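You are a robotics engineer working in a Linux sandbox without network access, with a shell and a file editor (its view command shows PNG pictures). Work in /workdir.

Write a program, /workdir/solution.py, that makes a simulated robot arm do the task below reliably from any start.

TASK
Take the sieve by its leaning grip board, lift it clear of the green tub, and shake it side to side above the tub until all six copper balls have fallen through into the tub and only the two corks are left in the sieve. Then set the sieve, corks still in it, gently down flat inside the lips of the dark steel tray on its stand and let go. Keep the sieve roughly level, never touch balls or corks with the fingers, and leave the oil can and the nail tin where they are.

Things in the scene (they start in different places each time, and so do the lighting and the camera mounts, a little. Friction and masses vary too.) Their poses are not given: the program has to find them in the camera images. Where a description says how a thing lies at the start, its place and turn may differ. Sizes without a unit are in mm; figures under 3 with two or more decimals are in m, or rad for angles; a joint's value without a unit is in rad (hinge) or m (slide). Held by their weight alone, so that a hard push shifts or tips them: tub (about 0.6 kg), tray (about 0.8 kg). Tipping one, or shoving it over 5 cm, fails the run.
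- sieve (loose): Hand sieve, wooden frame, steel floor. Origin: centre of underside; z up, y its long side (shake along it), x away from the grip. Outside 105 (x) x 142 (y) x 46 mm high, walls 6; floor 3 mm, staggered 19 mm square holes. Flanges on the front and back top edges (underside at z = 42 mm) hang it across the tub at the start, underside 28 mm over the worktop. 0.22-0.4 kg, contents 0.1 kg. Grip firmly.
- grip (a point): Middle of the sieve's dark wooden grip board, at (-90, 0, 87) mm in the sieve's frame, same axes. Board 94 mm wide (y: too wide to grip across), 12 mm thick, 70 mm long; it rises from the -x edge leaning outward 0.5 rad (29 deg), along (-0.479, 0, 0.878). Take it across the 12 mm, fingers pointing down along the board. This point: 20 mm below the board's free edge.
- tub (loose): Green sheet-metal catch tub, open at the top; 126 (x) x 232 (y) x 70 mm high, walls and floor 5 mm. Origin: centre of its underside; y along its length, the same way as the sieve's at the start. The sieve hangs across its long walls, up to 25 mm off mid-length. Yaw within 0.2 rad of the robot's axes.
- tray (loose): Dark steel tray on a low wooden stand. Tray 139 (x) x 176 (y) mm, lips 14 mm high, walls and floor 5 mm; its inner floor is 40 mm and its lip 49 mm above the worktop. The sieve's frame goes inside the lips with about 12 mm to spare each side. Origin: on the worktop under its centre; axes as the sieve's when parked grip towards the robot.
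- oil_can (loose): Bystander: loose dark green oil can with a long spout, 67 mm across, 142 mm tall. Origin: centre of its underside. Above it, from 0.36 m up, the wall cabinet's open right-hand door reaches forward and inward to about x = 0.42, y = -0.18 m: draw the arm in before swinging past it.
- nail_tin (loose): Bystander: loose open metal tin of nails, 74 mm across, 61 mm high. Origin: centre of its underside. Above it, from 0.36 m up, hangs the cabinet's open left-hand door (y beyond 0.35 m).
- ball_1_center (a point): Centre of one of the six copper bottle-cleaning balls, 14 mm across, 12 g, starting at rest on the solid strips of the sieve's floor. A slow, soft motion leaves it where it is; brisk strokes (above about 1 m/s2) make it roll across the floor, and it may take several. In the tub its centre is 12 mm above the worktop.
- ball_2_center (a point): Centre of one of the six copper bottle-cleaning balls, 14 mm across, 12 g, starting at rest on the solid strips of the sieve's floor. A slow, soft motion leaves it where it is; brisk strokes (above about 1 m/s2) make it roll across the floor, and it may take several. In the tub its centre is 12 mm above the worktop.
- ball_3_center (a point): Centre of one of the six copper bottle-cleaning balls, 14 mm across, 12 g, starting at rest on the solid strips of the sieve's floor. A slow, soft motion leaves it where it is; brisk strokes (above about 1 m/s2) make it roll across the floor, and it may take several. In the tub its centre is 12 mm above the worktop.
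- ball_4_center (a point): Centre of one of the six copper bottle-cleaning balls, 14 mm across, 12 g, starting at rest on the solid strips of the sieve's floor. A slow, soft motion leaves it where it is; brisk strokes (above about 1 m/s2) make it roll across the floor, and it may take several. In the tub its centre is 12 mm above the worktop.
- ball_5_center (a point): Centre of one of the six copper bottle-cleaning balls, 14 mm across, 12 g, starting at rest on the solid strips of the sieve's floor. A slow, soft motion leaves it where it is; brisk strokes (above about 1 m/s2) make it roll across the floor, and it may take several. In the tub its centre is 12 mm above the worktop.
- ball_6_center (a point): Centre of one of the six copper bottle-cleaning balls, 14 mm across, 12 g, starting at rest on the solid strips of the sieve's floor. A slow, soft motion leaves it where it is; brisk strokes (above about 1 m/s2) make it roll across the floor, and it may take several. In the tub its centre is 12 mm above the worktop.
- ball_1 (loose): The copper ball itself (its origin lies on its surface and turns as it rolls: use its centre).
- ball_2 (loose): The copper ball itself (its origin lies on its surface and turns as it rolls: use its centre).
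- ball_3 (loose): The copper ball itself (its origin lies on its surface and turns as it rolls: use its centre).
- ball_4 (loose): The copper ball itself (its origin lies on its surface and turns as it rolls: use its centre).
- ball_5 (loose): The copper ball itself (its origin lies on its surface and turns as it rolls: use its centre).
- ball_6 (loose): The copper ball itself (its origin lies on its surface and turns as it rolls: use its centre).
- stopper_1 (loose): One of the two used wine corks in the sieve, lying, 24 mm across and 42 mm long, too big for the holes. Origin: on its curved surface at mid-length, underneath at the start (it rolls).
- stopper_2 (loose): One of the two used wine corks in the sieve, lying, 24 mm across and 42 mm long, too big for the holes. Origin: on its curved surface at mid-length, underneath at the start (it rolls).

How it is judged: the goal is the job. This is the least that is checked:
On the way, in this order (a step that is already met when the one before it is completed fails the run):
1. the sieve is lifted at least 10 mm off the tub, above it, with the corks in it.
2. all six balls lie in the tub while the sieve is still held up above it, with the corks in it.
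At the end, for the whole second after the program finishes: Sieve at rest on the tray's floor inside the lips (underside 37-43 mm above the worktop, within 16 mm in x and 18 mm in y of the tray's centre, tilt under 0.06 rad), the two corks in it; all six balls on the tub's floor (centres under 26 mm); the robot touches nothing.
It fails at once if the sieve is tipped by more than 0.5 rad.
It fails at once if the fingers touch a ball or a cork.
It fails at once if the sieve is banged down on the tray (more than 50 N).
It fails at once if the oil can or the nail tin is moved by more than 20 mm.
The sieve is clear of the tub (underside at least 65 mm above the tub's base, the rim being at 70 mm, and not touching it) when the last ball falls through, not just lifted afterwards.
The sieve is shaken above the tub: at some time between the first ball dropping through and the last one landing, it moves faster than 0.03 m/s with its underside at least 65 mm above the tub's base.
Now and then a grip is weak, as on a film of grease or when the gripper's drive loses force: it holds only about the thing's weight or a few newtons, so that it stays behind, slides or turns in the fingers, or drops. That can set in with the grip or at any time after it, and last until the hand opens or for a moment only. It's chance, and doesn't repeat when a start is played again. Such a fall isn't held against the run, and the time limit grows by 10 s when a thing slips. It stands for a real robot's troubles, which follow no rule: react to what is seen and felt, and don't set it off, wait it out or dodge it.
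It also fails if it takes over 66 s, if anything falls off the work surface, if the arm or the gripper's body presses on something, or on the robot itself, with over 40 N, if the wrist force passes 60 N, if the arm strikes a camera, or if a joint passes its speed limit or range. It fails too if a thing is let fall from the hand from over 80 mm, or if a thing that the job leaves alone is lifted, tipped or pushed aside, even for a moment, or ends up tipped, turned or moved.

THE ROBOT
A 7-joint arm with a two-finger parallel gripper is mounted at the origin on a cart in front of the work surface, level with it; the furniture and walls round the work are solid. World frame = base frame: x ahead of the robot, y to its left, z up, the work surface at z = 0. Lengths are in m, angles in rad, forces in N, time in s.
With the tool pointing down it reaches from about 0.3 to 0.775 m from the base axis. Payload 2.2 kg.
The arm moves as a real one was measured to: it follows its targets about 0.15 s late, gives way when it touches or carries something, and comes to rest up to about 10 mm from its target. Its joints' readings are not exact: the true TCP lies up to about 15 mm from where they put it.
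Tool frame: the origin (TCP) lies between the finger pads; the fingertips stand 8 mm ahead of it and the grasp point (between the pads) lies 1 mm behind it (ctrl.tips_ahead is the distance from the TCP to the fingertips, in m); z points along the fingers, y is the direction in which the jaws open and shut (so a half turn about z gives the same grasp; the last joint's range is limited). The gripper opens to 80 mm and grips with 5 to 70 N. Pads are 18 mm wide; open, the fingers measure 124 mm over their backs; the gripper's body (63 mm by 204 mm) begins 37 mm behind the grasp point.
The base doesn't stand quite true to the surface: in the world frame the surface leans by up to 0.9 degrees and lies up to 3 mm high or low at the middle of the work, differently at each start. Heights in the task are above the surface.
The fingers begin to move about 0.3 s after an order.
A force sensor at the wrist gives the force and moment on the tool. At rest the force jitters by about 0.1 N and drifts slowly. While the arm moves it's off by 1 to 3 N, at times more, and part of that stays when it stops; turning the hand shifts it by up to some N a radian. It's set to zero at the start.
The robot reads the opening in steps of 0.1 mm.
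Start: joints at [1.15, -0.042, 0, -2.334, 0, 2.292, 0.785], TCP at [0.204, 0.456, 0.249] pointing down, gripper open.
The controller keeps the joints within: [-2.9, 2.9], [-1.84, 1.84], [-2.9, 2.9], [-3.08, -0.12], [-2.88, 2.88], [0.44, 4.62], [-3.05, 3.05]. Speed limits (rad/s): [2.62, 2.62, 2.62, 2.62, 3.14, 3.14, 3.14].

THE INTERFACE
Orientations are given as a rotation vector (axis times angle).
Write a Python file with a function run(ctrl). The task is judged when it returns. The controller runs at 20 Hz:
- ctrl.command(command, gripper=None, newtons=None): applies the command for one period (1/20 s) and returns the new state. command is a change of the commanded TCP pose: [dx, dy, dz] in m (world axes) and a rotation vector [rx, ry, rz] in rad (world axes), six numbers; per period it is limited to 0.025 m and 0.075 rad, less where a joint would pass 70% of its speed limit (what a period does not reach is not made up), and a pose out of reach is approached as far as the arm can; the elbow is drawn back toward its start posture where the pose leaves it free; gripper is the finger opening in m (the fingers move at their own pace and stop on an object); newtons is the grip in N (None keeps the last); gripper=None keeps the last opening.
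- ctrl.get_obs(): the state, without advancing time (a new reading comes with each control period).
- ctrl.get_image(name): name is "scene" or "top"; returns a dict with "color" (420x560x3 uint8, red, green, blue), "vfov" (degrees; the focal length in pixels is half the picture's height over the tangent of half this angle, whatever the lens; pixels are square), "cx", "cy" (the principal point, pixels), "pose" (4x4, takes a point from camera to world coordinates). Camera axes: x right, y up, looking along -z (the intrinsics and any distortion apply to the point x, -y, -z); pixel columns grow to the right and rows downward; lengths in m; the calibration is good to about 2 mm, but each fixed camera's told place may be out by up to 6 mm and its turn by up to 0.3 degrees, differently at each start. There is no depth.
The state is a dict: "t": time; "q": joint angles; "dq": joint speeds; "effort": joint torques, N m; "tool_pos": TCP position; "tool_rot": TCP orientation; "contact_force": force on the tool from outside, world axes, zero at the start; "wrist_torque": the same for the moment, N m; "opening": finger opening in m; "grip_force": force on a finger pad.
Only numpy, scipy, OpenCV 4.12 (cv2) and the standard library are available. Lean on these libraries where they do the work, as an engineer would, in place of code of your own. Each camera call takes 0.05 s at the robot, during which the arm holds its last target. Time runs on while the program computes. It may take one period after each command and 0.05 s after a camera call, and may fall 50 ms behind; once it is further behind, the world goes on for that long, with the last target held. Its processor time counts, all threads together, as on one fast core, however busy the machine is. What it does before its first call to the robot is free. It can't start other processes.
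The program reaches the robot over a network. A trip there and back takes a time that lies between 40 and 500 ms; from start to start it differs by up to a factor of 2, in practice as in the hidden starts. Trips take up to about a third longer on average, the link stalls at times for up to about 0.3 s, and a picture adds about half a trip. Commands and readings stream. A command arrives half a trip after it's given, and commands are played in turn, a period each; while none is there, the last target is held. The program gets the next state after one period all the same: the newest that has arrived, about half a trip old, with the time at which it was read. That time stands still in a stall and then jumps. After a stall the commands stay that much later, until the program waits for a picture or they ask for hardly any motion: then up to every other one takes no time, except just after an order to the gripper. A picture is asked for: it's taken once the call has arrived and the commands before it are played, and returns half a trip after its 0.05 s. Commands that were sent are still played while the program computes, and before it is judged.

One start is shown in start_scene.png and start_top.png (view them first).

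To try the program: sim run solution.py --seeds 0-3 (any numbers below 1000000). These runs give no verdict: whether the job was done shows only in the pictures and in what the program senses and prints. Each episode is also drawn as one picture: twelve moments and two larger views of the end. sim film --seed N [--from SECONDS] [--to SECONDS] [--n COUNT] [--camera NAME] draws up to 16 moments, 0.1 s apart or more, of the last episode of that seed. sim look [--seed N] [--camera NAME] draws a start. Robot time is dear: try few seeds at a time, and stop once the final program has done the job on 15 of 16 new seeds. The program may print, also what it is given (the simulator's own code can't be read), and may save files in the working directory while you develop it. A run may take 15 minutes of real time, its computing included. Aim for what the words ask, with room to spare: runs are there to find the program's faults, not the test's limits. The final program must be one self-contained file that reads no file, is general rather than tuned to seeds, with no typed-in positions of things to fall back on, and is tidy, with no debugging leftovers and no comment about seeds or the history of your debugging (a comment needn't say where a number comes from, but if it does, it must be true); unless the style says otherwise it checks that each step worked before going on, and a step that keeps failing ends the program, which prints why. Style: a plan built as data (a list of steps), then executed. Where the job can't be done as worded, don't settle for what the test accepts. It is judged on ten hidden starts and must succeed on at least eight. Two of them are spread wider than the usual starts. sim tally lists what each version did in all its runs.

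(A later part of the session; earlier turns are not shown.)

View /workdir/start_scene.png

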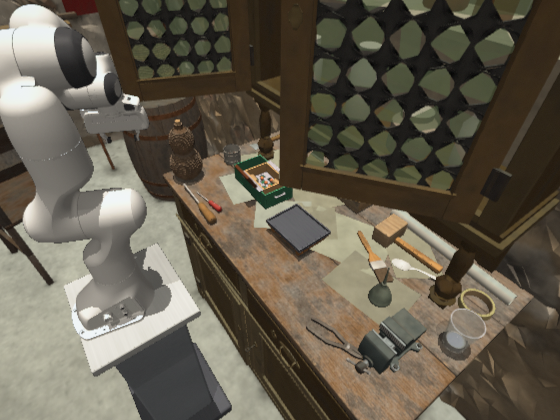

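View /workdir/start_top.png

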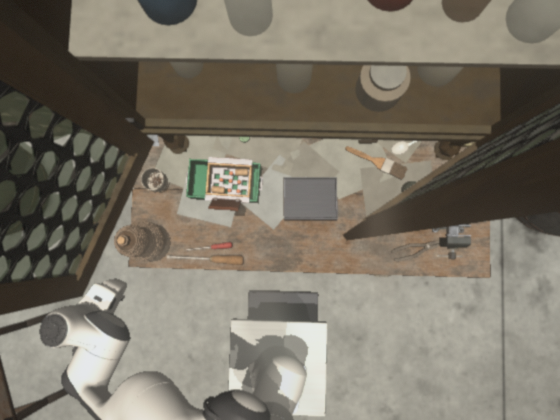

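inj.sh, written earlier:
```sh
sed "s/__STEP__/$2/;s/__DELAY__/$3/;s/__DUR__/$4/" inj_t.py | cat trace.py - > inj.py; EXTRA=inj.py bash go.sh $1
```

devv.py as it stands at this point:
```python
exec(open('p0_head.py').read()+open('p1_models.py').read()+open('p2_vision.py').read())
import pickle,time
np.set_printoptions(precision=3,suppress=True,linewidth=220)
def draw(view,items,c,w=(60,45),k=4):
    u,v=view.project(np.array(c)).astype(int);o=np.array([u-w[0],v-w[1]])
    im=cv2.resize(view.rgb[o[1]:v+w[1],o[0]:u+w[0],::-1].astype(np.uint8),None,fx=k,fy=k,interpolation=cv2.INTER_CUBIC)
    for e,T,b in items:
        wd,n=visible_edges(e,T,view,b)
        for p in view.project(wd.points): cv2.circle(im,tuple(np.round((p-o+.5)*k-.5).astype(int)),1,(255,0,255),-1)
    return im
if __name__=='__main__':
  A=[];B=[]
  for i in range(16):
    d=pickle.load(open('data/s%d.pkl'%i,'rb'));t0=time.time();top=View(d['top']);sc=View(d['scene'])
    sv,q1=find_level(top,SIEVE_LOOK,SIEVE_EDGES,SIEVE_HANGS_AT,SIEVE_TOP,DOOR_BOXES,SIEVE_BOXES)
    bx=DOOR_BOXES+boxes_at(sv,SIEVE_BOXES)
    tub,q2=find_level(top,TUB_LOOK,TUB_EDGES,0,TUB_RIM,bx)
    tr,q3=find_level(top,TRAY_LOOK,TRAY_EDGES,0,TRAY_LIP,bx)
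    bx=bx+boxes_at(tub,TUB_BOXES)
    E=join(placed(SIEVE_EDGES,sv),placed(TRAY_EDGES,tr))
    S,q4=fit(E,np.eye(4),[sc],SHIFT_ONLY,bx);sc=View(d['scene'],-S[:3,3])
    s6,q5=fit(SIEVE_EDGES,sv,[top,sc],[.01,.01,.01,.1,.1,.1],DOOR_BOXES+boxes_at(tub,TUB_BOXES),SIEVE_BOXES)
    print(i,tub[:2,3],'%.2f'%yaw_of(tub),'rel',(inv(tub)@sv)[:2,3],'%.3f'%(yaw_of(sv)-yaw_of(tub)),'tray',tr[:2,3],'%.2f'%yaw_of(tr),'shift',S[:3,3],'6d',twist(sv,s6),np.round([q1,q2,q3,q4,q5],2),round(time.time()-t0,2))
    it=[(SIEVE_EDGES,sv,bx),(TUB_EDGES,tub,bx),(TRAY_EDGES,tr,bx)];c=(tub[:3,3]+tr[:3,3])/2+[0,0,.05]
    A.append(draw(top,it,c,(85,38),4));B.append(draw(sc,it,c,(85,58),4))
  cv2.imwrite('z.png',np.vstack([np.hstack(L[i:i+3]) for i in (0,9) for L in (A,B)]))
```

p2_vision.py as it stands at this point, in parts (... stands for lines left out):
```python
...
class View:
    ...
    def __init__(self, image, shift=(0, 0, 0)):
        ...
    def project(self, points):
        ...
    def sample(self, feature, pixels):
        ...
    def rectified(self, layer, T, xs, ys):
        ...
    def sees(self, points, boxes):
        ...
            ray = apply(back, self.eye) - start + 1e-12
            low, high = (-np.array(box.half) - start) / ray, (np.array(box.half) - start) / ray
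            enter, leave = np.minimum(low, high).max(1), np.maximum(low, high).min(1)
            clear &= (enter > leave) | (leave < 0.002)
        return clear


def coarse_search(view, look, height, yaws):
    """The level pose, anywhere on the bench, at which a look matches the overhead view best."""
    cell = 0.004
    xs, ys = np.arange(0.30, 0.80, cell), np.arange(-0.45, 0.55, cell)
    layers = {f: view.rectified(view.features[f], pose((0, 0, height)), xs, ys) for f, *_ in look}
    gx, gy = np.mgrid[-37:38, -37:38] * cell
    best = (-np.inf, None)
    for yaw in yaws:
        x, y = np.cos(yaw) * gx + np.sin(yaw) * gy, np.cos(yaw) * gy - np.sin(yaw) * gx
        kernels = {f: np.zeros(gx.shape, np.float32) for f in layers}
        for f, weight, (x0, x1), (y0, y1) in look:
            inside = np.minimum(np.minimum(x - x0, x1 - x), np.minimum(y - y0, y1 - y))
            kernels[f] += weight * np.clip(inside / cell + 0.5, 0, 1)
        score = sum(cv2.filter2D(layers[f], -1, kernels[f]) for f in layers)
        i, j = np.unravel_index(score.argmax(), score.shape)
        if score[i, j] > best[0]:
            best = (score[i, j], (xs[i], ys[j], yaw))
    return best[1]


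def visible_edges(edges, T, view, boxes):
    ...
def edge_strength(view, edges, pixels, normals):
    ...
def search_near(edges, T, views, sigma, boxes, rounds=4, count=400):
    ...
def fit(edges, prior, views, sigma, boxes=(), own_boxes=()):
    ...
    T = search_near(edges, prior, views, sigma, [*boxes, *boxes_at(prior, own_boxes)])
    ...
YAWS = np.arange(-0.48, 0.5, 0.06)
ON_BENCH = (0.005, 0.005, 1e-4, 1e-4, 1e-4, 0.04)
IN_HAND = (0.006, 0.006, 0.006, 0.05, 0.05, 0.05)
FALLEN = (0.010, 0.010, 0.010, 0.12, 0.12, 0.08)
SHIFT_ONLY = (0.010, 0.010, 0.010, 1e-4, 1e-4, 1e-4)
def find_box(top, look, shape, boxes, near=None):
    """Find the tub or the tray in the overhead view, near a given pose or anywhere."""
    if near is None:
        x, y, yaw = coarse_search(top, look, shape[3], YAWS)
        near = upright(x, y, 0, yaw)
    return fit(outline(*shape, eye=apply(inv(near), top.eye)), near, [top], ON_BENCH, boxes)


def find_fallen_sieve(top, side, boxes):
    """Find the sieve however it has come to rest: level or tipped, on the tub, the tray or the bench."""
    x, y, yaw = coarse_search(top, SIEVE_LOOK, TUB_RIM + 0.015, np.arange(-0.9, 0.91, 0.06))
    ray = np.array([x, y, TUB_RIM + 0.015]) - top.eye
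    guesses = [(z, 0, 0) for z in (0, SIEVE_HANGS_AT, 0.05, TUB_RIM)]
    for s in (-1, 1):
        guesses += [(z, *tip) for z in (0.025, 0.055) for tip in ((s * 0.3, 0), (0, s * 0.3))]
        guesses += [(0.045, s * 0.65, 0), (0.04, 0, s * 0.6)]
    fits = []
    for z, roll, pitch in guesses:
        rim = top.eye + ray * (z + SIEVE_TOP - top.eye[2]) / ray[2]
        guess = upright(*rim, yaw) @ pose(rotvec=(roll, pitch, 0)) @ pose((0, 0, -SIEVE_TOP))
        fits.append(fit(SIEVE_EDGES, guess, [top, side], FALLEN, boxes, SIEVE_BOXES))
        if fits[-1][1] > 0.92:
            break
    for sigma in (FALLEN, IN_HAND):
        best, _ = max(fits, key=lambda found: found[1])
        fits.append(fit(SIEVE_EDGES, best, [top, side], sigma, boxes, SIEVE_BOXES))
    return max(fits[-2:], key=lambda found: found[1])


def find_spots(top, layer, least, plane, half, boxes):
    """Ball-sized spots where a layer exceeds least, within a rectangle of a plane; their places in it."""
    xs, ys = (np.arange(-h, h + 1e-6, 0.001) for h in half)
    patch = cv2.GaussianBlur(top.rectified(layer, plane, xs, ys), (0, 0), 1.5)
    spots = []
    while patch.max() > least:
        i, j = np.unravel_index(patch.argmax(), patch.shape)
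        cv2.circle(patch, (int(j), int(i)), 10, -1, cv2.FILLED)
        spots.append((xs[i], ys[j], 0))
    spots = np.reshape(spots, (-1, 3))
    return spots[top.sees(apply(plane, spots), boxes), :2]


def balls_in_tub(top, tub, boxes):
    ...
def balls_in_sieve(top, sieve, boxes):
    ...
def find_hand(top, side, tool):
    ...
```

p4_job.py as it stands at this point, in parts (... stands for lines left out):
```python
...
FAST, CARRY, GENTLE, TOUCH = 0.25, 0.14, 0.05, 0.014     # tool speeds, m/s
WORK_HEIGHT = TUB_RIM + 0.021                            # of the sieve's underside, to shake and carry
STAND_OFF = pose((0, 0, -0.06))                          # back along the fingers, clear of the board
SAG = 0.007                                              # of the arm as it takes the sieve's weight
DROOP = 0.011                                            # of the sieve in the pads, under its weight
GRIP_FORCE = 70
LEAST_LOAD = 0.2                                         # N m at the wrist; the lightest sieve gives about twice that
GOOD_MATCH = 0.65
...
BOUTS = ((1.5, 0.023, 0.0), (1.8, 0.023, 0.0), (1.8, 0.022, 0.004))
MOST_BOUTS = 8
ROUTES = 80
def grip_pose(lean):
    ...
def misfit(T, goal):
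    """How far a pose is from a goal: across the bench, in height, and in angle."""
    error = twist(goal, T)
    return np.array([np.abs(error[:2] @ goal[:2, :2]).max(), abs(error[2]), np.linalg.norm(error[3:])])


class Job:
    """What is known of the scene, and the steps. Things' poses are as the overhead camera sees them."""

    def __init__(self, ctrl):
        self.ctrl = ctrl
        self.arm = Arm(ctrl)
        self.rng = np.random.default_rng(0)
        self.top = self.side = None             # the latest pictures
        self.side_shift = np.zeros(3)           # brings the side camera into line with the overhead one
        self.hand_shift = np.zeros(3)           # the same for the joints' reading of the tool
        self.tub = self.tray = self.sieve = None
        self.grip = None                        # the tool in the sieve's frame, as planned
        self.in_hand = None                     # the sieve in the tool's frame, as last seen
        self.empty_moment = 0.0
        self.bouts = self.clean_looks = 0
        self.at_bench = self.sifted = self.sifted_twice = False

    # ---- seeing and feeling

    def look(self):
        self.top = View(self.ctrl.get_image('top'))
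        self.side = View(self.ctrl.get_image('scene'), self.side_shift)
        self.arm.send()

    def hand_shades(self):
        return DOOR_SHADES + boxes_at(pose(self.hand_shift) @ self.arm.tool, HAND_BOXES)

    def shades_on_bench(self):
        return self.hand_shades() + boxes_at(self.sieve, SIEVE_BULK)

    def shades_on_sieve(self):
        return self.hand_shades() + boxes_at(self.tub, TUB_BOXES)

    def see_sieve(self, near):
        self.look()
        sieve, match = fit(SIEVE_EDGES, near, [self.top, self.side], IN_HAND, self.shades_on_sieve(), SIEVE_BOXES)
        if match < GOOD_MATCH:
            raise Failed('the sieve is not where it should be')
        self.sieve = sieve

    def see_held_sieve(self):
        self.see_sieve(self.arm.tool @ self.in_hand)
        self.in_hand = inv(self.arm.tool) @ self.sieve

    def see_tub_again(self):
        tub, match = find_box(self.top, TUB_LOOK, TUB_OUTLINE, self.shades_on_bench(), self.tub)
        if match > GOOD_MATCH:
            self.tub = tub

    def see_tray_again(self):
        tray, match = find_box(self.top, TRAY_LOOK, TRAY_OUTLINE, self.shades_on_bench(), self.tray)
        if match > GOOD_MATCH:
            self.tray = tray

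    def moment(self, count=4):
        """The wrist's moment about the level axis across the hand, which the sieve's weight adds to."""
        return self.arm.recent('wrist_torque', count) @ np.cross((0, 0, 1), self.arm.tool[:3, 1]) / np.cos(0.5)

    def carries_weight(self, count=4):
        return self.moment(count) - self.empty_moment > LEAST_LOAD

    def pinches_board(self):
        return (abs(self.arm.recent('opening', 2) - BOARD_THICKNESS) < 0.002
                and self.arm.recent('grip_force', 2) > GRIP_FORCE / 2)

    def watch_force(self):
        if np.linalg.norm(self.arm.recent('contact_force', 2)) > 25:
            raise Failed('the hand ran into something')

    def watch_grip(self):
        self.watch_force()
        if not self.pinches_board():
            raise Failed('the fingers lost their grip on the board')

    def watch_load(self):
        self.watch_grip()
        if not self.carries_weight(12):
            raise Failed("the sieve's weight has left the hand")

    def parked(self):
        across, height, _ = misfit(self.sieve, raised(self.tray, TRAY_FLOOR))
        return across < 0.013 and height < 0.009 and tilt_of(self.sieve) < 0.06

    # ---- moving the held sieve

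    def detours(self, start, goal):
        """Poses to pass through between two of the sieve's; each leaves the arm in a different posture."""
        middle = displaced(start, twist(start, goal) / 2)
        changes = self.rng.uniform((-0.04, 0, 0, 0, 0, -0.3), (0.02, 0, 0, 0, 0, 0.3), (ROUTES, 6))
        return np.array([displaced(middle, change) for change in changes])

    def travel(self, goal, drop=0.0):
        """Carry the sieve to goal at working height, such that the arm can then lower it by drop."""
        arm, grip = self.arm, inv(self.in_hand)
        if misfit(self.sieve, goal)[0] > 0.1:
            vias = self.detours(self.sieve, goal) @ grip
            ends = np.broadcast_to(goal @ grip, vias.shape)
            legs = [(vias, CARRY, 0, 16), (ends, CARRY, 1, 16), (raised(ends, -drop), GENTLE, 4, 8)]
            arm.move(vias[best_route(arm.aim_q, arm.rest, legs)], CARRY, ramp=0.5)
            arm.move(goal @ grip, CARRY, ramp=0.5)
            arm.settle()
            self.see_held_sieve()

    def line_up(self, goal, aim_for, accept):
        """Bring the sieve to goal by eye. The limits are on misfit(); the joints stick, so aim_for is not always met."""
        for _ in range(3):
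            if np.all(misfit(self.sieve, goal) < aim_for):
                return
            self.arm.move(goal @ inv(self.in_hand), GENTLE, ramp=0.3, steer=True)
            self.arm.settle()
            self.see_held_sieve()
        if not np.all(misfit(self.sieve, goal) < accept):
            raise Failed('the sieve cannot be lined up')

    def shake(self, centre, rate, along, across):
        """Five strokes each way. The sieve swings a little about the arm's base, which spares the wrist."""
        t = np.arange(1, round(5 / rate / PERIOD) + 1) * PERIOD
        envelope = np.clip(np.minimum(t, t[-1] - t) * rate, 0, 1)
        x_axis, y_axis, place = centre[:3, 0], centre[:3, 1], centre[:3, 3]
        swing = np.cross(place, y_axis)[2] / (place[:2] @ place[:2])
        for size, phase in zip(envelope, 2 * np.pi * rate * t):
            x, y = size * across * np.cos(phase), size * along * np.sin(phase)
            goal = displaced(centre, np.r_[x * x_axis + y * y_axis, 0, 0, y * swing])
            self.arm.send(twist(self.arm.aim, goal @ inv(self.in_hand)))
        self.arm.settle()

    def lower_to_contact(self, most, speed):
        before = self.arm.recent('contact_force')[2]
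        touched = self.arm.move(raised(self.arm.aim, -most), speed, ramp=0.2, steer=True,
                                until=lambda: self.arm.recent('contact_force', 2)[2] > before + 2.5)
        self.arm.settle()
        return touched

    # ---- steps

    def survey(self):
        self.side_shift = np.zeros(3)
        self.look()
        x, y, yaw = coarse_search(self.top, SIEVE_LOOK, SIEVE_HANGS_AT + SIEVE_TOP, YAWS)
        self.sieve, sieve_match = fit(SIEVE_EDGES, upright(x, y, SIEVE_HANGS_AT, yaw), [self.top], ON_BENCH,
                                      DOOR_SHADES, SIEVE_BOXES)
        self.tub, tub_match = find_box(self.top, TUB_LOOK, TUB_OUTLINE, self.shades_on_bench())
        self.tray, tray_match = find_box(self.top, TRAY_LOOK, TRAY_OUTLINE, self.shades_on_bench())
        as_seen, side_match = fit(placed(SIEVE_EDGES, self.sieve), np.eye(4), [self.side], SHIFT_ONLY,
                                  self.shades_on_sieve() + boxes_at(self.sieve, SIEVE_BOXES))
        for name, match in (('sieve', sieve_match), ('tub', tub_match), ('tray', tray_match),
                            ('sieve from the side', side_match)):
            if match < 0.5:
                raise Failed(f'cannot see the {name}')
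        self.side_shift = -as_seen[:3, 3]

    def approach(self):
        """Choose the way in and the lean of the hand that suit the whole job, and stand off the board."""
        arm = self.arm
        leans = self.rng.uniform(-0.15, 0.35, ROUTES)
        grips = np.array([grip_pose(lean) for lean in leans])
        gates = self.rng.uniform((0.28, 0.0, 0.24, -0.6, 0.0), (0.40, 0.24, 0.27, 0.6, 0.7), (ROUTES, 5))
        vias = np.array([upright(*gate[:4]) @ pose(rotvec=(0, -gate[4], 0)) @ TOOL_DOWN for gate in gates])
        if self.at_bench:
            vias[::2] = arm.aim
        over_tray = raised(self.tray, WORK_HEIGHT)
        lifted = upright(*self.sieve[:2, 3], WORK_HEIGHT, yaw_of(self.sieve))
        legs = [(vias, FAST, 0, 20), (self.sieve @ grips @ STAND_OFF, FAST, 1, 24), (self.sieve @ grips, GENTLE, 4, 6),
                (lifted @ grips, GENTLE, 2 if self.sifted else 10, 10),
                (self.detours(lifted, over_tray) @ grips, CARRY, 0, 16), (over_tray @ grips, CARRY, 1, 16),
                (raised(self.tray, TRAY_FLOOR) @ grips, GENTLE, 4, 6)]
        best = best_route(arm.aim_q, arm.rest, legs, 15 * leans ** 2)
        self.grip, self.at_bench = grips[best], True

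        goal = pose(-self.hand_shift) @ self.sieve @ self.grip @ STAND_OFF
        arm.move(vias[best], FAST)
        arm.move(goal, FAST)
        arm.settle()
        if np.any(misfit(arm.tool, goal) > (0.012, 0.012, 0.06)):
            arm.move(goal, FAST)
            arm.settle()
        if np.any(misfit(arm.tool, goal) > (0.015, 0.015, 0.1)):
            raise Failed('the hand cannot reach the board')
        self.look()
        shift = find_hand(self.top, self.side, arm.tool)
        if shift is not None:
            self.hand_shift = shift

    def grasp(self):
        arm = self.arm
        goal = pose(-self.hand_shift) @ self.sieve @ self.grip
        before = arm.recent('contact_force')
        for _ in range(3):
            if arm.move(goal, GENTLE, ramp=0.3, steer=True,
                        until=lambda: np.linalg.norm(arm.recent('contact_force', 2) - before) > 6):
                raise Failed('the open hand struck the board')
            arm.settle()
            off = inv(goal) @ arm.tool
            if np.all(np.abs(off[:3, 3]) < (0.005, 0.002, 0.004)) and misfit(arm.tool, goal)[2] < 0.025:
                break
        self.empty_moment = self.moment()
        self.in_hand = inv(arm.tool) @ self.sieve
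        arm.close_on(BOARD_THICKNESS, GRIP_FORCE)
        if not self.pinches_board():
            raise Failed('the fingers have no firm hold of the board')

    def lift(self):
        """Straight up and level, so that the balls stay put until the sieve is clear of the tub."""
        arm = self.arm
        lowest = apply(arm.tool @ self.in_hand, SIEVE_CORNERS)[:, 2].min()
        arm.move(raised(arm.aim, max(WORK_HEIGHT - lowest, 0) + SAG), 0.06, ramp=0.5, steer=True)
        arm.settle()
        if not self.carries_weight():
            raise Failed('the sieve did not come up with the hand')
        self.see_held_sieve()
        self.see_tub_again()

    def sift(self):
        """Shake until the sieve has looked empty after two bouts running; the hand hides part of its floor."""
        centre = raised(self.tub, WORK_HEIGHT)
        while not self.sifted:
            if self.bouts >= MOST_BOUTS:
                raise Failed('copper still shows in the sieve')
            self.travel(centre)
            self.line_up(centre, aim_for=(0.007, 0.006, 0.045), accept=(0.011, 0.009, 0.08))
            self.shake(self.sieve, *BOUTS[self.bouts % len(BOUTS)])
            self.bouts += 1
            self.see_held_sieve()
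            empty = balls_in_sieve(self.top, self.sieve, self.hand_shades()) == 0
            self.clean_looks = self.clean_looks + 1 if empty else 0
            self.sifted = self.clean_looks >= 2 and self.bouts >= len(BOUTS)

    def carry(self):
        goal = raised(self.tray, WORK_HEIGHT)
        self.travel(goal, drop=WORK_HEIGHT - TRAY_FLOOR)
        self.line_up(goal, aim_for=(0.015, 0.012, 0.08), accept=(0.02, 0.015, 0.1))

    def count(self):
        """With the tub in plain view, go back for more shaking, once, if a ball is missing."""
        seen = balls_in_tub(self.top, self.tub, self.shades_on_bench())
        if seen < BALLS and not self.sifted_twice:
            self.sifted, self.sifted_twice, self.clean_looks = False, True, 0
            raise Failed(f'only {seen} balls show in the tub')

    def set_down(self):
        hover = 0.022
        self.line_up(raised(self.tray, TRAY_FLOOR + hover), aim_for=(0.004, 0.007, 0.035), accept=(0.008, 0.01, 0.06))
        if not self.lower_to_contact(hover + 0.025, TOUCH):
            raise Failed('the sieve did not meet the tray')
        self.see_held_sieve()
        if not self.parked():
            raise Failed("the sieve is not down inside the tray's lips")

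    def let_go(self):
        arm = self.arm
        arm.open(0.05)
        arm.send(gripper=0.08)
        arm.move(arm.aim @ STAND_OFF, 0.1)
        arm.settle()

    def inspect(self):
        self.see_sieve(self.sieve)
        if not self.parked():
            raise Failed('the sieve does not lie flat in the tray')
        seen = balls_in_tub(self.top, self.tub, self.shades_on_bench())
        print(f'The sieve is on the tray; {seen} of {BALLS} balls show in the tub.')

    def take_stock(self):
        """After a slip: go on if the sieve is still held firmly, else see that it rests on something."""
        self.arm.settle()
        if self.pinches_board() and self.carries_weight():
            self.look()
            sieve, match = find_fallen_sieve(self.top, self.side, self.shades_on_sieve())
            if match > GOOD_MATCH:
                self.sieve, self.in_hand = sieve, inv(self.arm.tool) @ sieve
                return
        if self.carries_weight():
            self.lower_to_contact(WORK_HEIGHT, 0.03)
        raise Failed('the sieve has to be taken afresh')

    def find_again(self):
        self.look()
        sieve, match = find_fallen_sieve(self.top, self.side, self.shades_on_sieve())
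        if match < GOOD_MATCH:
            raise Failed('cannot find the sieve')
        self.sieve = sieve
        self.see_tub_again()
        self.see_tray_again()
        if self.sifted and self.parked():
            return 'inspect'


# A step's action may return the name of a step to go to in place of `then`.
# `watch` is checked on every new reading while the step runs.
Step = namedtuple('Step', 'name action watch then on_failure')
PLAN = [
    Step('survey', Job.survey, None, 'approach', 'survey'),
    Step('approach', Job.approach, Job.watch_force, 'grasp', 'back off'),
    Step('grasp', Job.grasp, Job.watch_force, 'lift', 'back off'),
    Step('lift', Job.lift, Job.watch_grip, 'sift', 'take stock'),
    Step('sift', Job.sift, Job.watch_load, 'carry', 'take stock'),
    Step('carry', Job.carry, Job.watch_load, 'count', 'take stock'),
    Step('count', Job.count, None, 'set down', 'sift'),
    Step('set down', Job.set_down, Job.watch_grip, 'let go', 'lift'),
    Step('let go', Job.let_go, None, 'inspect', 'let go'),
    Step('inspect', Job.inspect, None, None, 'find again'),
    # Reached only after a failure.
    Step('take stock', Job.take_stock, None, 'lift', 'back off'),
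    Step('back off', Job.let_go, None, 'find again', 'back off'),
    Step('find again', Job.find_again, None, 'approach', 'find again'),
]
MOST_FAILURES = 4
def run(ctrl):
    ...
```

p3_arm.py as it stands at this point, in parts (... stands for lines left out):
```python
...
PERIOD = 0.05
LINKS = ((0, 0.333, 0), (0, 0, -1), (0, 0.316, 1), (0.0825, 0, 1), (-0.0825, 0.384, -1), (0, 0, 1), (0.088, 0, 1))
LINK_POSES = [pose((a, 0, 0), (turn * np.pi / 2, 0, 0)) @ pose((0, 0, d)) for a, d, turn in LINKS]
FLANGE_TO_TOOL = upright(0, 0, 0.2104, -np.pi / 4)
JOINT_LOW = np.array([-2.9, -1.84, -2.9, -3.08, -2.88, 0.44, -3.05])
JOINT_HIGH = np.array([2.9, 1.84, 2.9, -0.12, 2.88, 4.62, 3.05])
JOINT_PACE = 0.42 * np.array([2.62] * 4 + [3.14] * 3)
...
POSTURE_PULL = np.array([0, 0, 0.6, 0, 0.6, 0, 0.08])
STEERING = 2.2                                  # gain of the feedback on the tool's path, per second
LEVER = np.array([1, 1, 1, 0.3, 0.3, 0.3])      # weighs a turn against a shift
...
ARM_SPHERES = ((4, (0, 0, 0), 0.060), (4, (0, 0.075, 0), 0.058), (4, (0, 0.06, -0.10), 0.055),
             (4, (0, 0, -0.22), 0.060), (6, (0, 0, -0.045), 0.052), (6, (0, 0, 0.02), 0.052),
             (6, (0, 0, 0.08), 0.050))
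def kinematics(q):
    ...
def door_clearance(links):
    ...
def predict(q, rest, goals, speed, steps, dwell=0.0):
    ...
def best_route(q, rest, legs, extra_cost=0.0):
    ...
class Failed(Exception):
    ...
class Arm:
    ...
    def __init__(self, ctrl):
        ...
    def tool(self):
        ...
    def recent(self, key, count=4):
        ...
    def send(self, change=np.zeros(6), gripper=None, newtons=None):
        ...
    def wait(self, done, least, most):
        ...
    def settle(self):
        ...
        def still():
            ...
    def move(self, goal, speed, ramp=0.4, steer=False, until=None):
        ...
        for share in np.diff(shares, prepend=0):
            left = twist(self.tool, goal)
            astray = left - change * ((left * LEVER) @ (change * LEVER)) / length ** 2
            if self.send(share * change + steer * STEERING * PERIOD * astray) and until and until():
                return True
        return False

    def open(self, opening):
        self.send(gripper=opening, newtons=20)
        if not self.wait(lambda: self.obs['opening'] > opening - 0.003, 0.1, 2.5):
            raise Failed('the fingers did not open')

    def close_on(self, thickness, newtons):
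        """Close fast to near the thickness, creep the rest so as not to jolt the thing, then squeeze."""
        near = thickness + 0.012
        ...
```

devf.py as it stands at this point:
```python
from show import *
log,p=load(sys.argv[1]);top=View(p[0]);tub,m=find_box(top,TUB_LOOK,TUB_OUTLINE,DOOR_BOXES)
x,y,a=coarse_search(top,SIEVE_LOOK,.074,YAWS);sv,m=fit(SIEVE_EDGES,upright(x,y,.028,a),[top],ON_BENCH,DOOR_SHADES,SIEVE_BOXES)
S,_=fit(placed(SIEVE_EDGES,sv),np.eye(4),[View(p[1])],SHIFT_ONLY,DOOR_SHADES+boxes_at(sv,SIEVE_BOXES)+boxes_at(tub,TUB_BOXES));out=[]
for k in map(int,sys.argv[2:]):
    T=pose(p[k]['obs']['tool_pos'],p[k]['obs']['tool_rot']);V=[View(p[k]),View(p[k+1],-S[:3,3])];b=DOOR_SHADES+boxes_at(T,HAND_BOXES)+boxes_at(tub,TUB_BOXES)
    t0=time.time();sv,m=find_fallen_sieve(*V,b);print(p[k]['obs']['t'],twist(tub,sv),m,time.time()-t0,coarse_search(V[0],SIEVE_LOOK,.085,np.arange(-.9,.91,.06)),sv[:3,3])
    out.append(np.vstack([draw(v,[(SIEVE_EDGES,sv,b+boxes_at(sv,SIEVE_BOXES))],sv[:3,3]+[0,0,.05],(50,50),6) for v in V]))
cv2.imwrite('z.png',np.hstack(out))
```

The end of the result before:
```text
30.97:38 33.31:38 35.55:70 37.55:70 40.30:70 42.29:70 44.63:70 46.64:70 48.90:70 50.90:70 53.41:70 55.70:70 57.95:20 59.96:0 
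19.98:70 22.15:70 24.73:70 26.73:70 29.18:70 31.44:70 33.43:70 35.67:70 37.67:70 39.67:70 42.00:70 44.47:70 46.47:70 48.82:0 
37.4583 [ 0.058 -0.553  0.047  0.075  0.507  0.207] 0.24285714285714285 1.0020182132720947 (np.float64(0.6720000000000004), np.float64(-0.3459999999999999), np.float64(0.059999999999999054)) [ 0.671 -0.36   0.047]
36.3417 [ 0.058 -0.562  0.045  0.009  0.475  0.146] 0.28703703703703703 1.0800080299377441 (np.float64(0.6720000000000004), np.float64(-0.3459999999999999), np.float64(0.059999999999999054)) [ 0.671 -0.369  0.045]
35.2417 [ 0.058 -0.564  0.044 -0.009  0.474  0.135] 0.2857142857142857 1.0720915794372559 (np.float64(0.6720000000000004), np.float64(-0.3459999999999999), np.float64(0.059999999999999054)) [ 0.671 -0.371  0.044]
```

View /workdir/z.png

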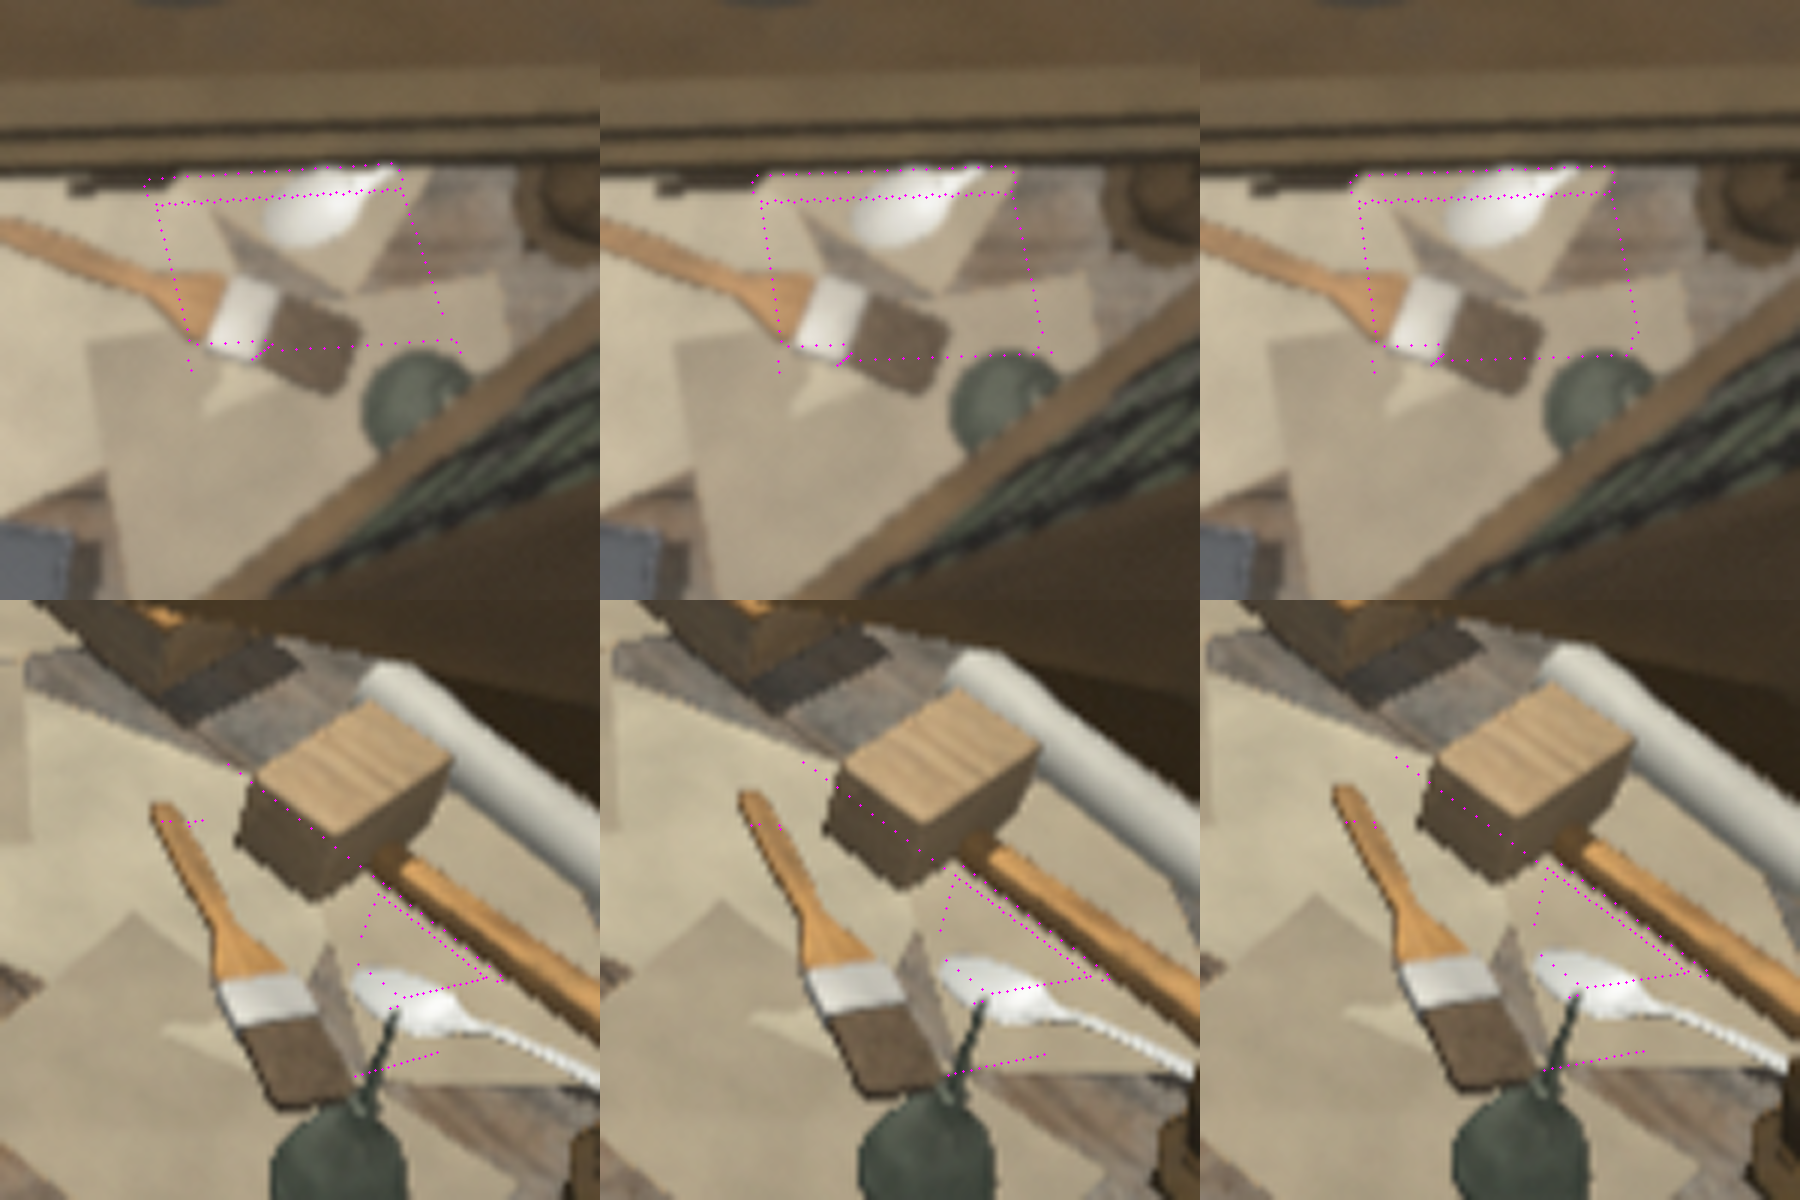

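```bash
cd /workdir; python3 - <<'E'
s=open('p2_vision.py').read()
s=s.replace('''def coarse_search(view, look, height, yaws):
    """The level pose, anywhere on the bench, at which a look matches the overhead view best."""''','''def coarse_search(view, look, height, yaws, near=(0, 0), within=np.inf):
    """The place and yaw on the bench at which a look matches the overhead view best."""''')
s=s.replace("    best = (-np.inf, None)\n","    too_far = np.hypot(xs[:, None] - near[0], ys - near[1]) > within\n    best = (-np.inf, None)\n")
s=s.replace("        i, j = np.unravel_index(score.argmax()","        score[too_far] = -1e9\n        i, j = np.unravel_index(score.argmax()")
a=s.index("def find_fallen_sieve");b=s.index("def find_spots")
s=s[:a]+'''def find_slipped_sieve(top, side, boxes, expected):
    """Find the sieve round the pose it had: still there, hanging from the fingers, or fallen, level or tipped."""
    guesses = [expected @ BOARD @ pose(rotvec=(0, droop, 0)) @ inv(BOARD) for droop in (0, 0.17, 0.34)]
    x, y, yaw = coarse_search(top, SIEVE_LOOK, TUB_RIM + 0.015, yaw_of(expected) + YAWS, expected[:2, 3], 0.07)
    ray = np.array([x, y, TUB_RIM + 0.015]) - top.eye
    rests = [(z, 0, 0) for z in (SIEVE_HANGS_AT, 0.05, TUB_RIM, 0)]
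    for s in (1, -1):
        rests += [(z, *tip) for z in (0.025, 0.055) for tip in ((s * 0.3, 0), (0, s * 0.3))]
        rests += [(0.045, s * 0.6, 0), (0.04, 0, s * 0.6)]
    for z, roll, pitch in rests:
        rim = top.eye + ray * (z + SIEVE_TOP - top.eye[2]) / ray[2]
        guesses.append(upright(*rim, yaw) @ pose(rotvec=(roll, pitch, 0)) @ pose((0, 0, -SIEVE_TOP)))
    fits = []
    for guess in guesses:
        fits.append(fit(SIEVE_EDGES, guess, [top, side], SLIPPED, boxes, SIEVE_BOXES))
        if fits[-1][1] > 0.9:
            break
    for sigma in (SLIPPED, IN_HAND):
        best, _ = max(fits, key=lambda found: found[1])
        fits.append(fit(SIEVE_EDGES, best, [top, side], sigma, boxes, SIEVE_BOXES))
    return max(fits[-2:], key=lambda found: found[1])


'''+s[b:]
s=s.replace("FALLEN =","SLIPPED =")
open('p2_vision.py','w').write(s)

s=open('p4_job.py').read()
s=s.replace('''        x, y, yaw = coarse_search(self.top, SIEVE_LOOK, SIEVE_HANGS_AT + SIEVE_TOP, YAWS)
''','''        x, y, _ = coarse_search(self.top, TUB_LOOK, TUB_RIM, YAWS)
        x, y, yaw = coarse_search(self.top, SIEVE_LOOK, SIEVE_HANGS_AT + SIEVE_TOP, YAWS, (x, y), 0.07)
''')
s=s.replace('''        self.in_hand = inv(self.arm.tool) @ self.sieve

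''','''        self.in_hand = inv(self.arm.tool) @ self.sieve
        if self.trusts_grip and self.has_slid():
            raise Failed('the sieve has slid in the fingers')

    def see_slipped_sieve(self):
        self.look()
        sieve, match = find_slipped_sieve(self.top, self.side, self.shades_on_sieve(), self.sieve)
        if match < 0.55:
            raise Failed('cannot find the sieve')
        self.sieve = sieve

''',1)
s=s.replace('''    def watch_force(self):''','''    def has_slid(self):
        change = twist(self.grip, inv(self.sieve) @ pose(self.hand_shift) @ self.arm.tool)
        return np.linalg.norm(change[:3]) > 0.015 or np.linalg.norm(change[3:]) > 0.13

    def watch_force(self):''')
s=s.replace('''    def watch_load(self):''','''    def watch_board(self):
        self.watch_force()
        if self.arm.obs['opening'] < BOARD_THICKNESS / 2:
            raise Failed('the sieve has dropped')

    def watch_load(self):''')
s=s.replace("self.at_bench = self.sifted =","self.trusts_grip = True\n        self.at_bench = self.sifted =")
s=s.replace('''        self.in_hand = inv(arm.tool) @ self.sieve
        arm.close_on''','''        self.in_hand = inv(arm.tool) @ self.sieve
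        self.trusts_grip, self.slips = True, 0
        arm.close_on''')
s=s.replace("self.bouts = self.clean_looks = 0","self.bouts = self.clean_looks = self.slips = 0")
s=s.replace("self.clean_looks >= 2 and self.bouts >= len(BOUTS)","self.clean_looks >= 2")
s=s.replace('''        arm = self.arm
        arm.open(0.05)
        arm.send(gripper=0.08)
        arm.move(arm.aim @ STAND_OFF, 0.1)
''','''        arm = self.arm
        arm.open()
        arm.move(arm.aim @ STAND_OFF, 0.1)
''')
a=s.index("    def take_stock");b=s.index("# A step's action")
s=s[:a]+'''    def take_stock(self):
        """After trouble with the sieve in hand: go on if the hold is still good, else put it down."""
        arm = self.arm
        self.slips += 1
        arm.settle()
        self.sieve = arm.tool @ self.in_hand
        if arm.obs['opening'] < BOARD_THICKNESS / 2:
            return 'back off'
        self.see_slipped_sieve()
        self.in_hand = inv(arm.tool) @ self.sieve
        if self.slips > 1 or not self.pinches_board() or self.has_slid():
            self.trusts_grip = False
            return 'put down'

    def put_down(self):
        """Bring a badly held sieve to rest where it cannot tip: on the tray if sifted, else on the tub."""
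        arm = self.arm
        rest = raised(self.tray, TRAY_FLOOR) if self.sifted else raised(self.tub, SIEVE_HANGS_AT)
        x, y, z = apply(inv(self.tub), self.sieve[:3, 3])
        in_tub = abs(x) < 0.012 and abs(y) < 0.045 and z < TUB_RIM - 0.012
        if not in_tub:
            here = upright(*self.sieve[:2, 3], WORK_HEIGHT, yaw_of(self.sieve))
            self.line_up(here, aim_for=(0.03, 0.012, 0.1), accept=(0.03, 0.025, 0.25))
            self.travel(raised(rest, WORK_HEIGHT - rest[2, 3]))
            hover = raised(rest, 0.025 if self.sifted else WORK_HEIGHT - SIEVE_HANGS_AT - 0.005)
            self.line_up(hover, aim_for=(0.006, 0.012, 0.08), accept=(0.014, 0.025, 0.25))
        if self.carries_weight():
            self.lower_to_contact(self.sieve[2, 3] - 0.01, 0.03)
            self.sieve = arm.tool @ self.in_hand

    def find_again(self):
        self.see_slipped_sieve()
        self.see_tub_again()
        self.see_tray_again()
        if self.sifted and self.parked():
            return 'inspect'


'''+s[b:]
s=s.replace("    Step('back off',","    Step('put down', Job.put_down, Job.watch_board, 'back off', 'back off'),\n    Step('back off',")
s=s.replace("leans = self.rng.uniform(-0.15, 0.35, ROUTES)","leans = self.rng.uniform(-0.3 if self.at_bench else -0.15, 0.35, ROUTES)")
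open('p4_job.py','w').write(s)
s=open('p3_arm.py').read()
s=s.replace('''    def open(self, opening):
        self.send(gripper=opening, newtons=20)
        if not self.wait(lambda: self.obs['opening'] > opening - 0.003, 0.1, 2.5):''','''    def open(self):
        """Open fully; returns once the fingers are well apart."""
        self.send(gripper=0.08, newtons=20)
        if not self.wait(lambda: self.obs['opening'] > 0.04, 0.1, 2.5):''')
open('p3_arm.py','w').write(s)
E
sed -i 's/sv,m=find_fallen_sieve(\*V,b)/sv,m=find_slipped_sieve(*V,b,upright(.59,.09,.09,-.05))/' devf.py; OMP_NUM_THREADS=1 python3 devf.py tip -2 -4 -6
bash inj.sh 2 carry 1.3 99; bash inj.sh 5 sift 2.2 99
```

View /workdir/z.png

```text
37.4583 [-0.036 -0.033  0.053  0.056  0.119 -0.013] 0.3780487804878049 0.8524067401885986 (np.float64(0.6720000000000004), np.float64(-0.3459999999999999), np.float64(0.059999999999999054)) [0.577 0.159 0.053]
36.3417 [-0.043 -0.058  0.075 -0.333  0.196 -0.079] 0.38509316770186336 0.8199491500854492 (np.float64(0.6720000000000004), np.float64(-0.3459999999999999), np.float64(0.059999999999999054)) [0.57  0.135 0.075]
35.2417 [-0.036 -0.033  0.054  0.069  0.119 -0.011] 0.3719512195121951 0.8158872127532959 (np.float64(0.6720000000000004), np.float64(-0.3459999999999999), np.float64(0.059999999999999054)) [0.577 0.16  0.054]
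seed 2: ran (45.6 s, 1.62 s of it while the program computed)
  peaks (forces smoothed over 0.04 s; joint_speed as a share of its limit): {'wrist_N': 5.93, 'joint_speed': 0.54}
  printed:
       lean -0.00 hand [ 0.086  3.289 -5.5  ] q [ 0.536  0.171 -0.17  -2.417 -1.081  2.871  0.774]
       off [ 1.819  0.693 -1.789] F [-0.553 -0.055 -0.859]
       lift t=11.7 [-0.006 -0.001  0.086  0.009  0.024 -0.015] load 0.56 balls 1 tcp on board [-1.128  1.896 -2.502]
       sift t=20.8 2 2 [ 0.001 -0.     0.09  -0.007  0.01   0.01 ]
       INJECT 22.0917
    22.2 s, carry: the fingers lost their grip on the board
       take stock t=23.3 [0.067 0.196 0.078 0.032 0.171 0.232] load 0.45 balls 0 tcp on board [-4.336  4.424 -5.089]
       find again t=43.5 [ 0.005  0.002  0.035  0.011 -0.001  0.004] load 0.10 balls 0 tcp on board [-28.134   9.446  47.052]
    The sieve is on the tray; 6 of 6 balls show in the tub.
       inspect t=44.2 [ 0.005  0.002  0.035  0.011 -0.001  0.004] load 0.09 balls 0 tcp on board [-28.164   9.406  47.031]
seed 2 drawn, picture: /workdir/pics/film_31_2.png
seed 5: ran (59.61 s, 1.09 s of it while the program computed)
  peaks (forces smoothed over 0.04 s; joint_speed as a share of its limit): {'wrist_N': 5.74, 'joint_speed': 0.36}
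  printed:
       lean 0.06 hand [-4.282  2.303 -6.   ] q [ 0.227 -0.13  -0.258 -2.774 -1.648  3.     0.9  ]
       off [ 1.666 -0.051 -0.25 ] F [-0.368  0.02  -1.047]
       lift t=11.9 [-0.001 -0.002  0.088 -0.013  0.007 -0.015] load 0.52 balls 0 tcp on board [-1.45   5.261 -2.481]
       INJECT 14.1583
    14.3 s, sift: the fingers lost their grip on the board
       take stock t=15.2 [-0.036 -0.007  0.061  0.058  0.357 -0.024] load 0.30 balls 0 tcp on board [-0.546  5.807 -0.18 ]
       find again t=25.8 [-0.002  0.001  0.027  0.009  0.001  0.003] load 0.09 balls 0 tcp on board [-22.244  11.489  42.217]
       lean -0.03 hand [-4.143  1.691 -2.   ] q [ 0.007 -0.111 -0.149 -2.737 -1.81   3.162  0.976]
       off [ 0.216 -0.183  0.204] F [-0.447 -0.081 -0.45 ]
       lift t=37.7 [-0.004 -0.004  0.085 -0.01   0.004 -0.003] load 0.53 balls 0 tcp on board [-0.391  1.535 -3.947]
       sift t=46.6 2 2 [ 0.    -0.003  0.091 -0.006 -0.003 -0.006]
       set down t=55.7 [ 0.004 -0.001  0.041  0.006 -0.021 -0.015] load -0.07 balls 0 tcp on board [ 3.096  4.229 -0.543]
    The sieve is on the tray; 6 of 6 balls show in the tub.
       inspect t=58.2 [ 0.004 -0.001  0.04   0.01   0.001 -0.014] load 0.02 balls 0 tcp on board [-0.333 10.436 48.906]
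seed 5 drawn, picture: /workdir/pics/film_32_5.png
```

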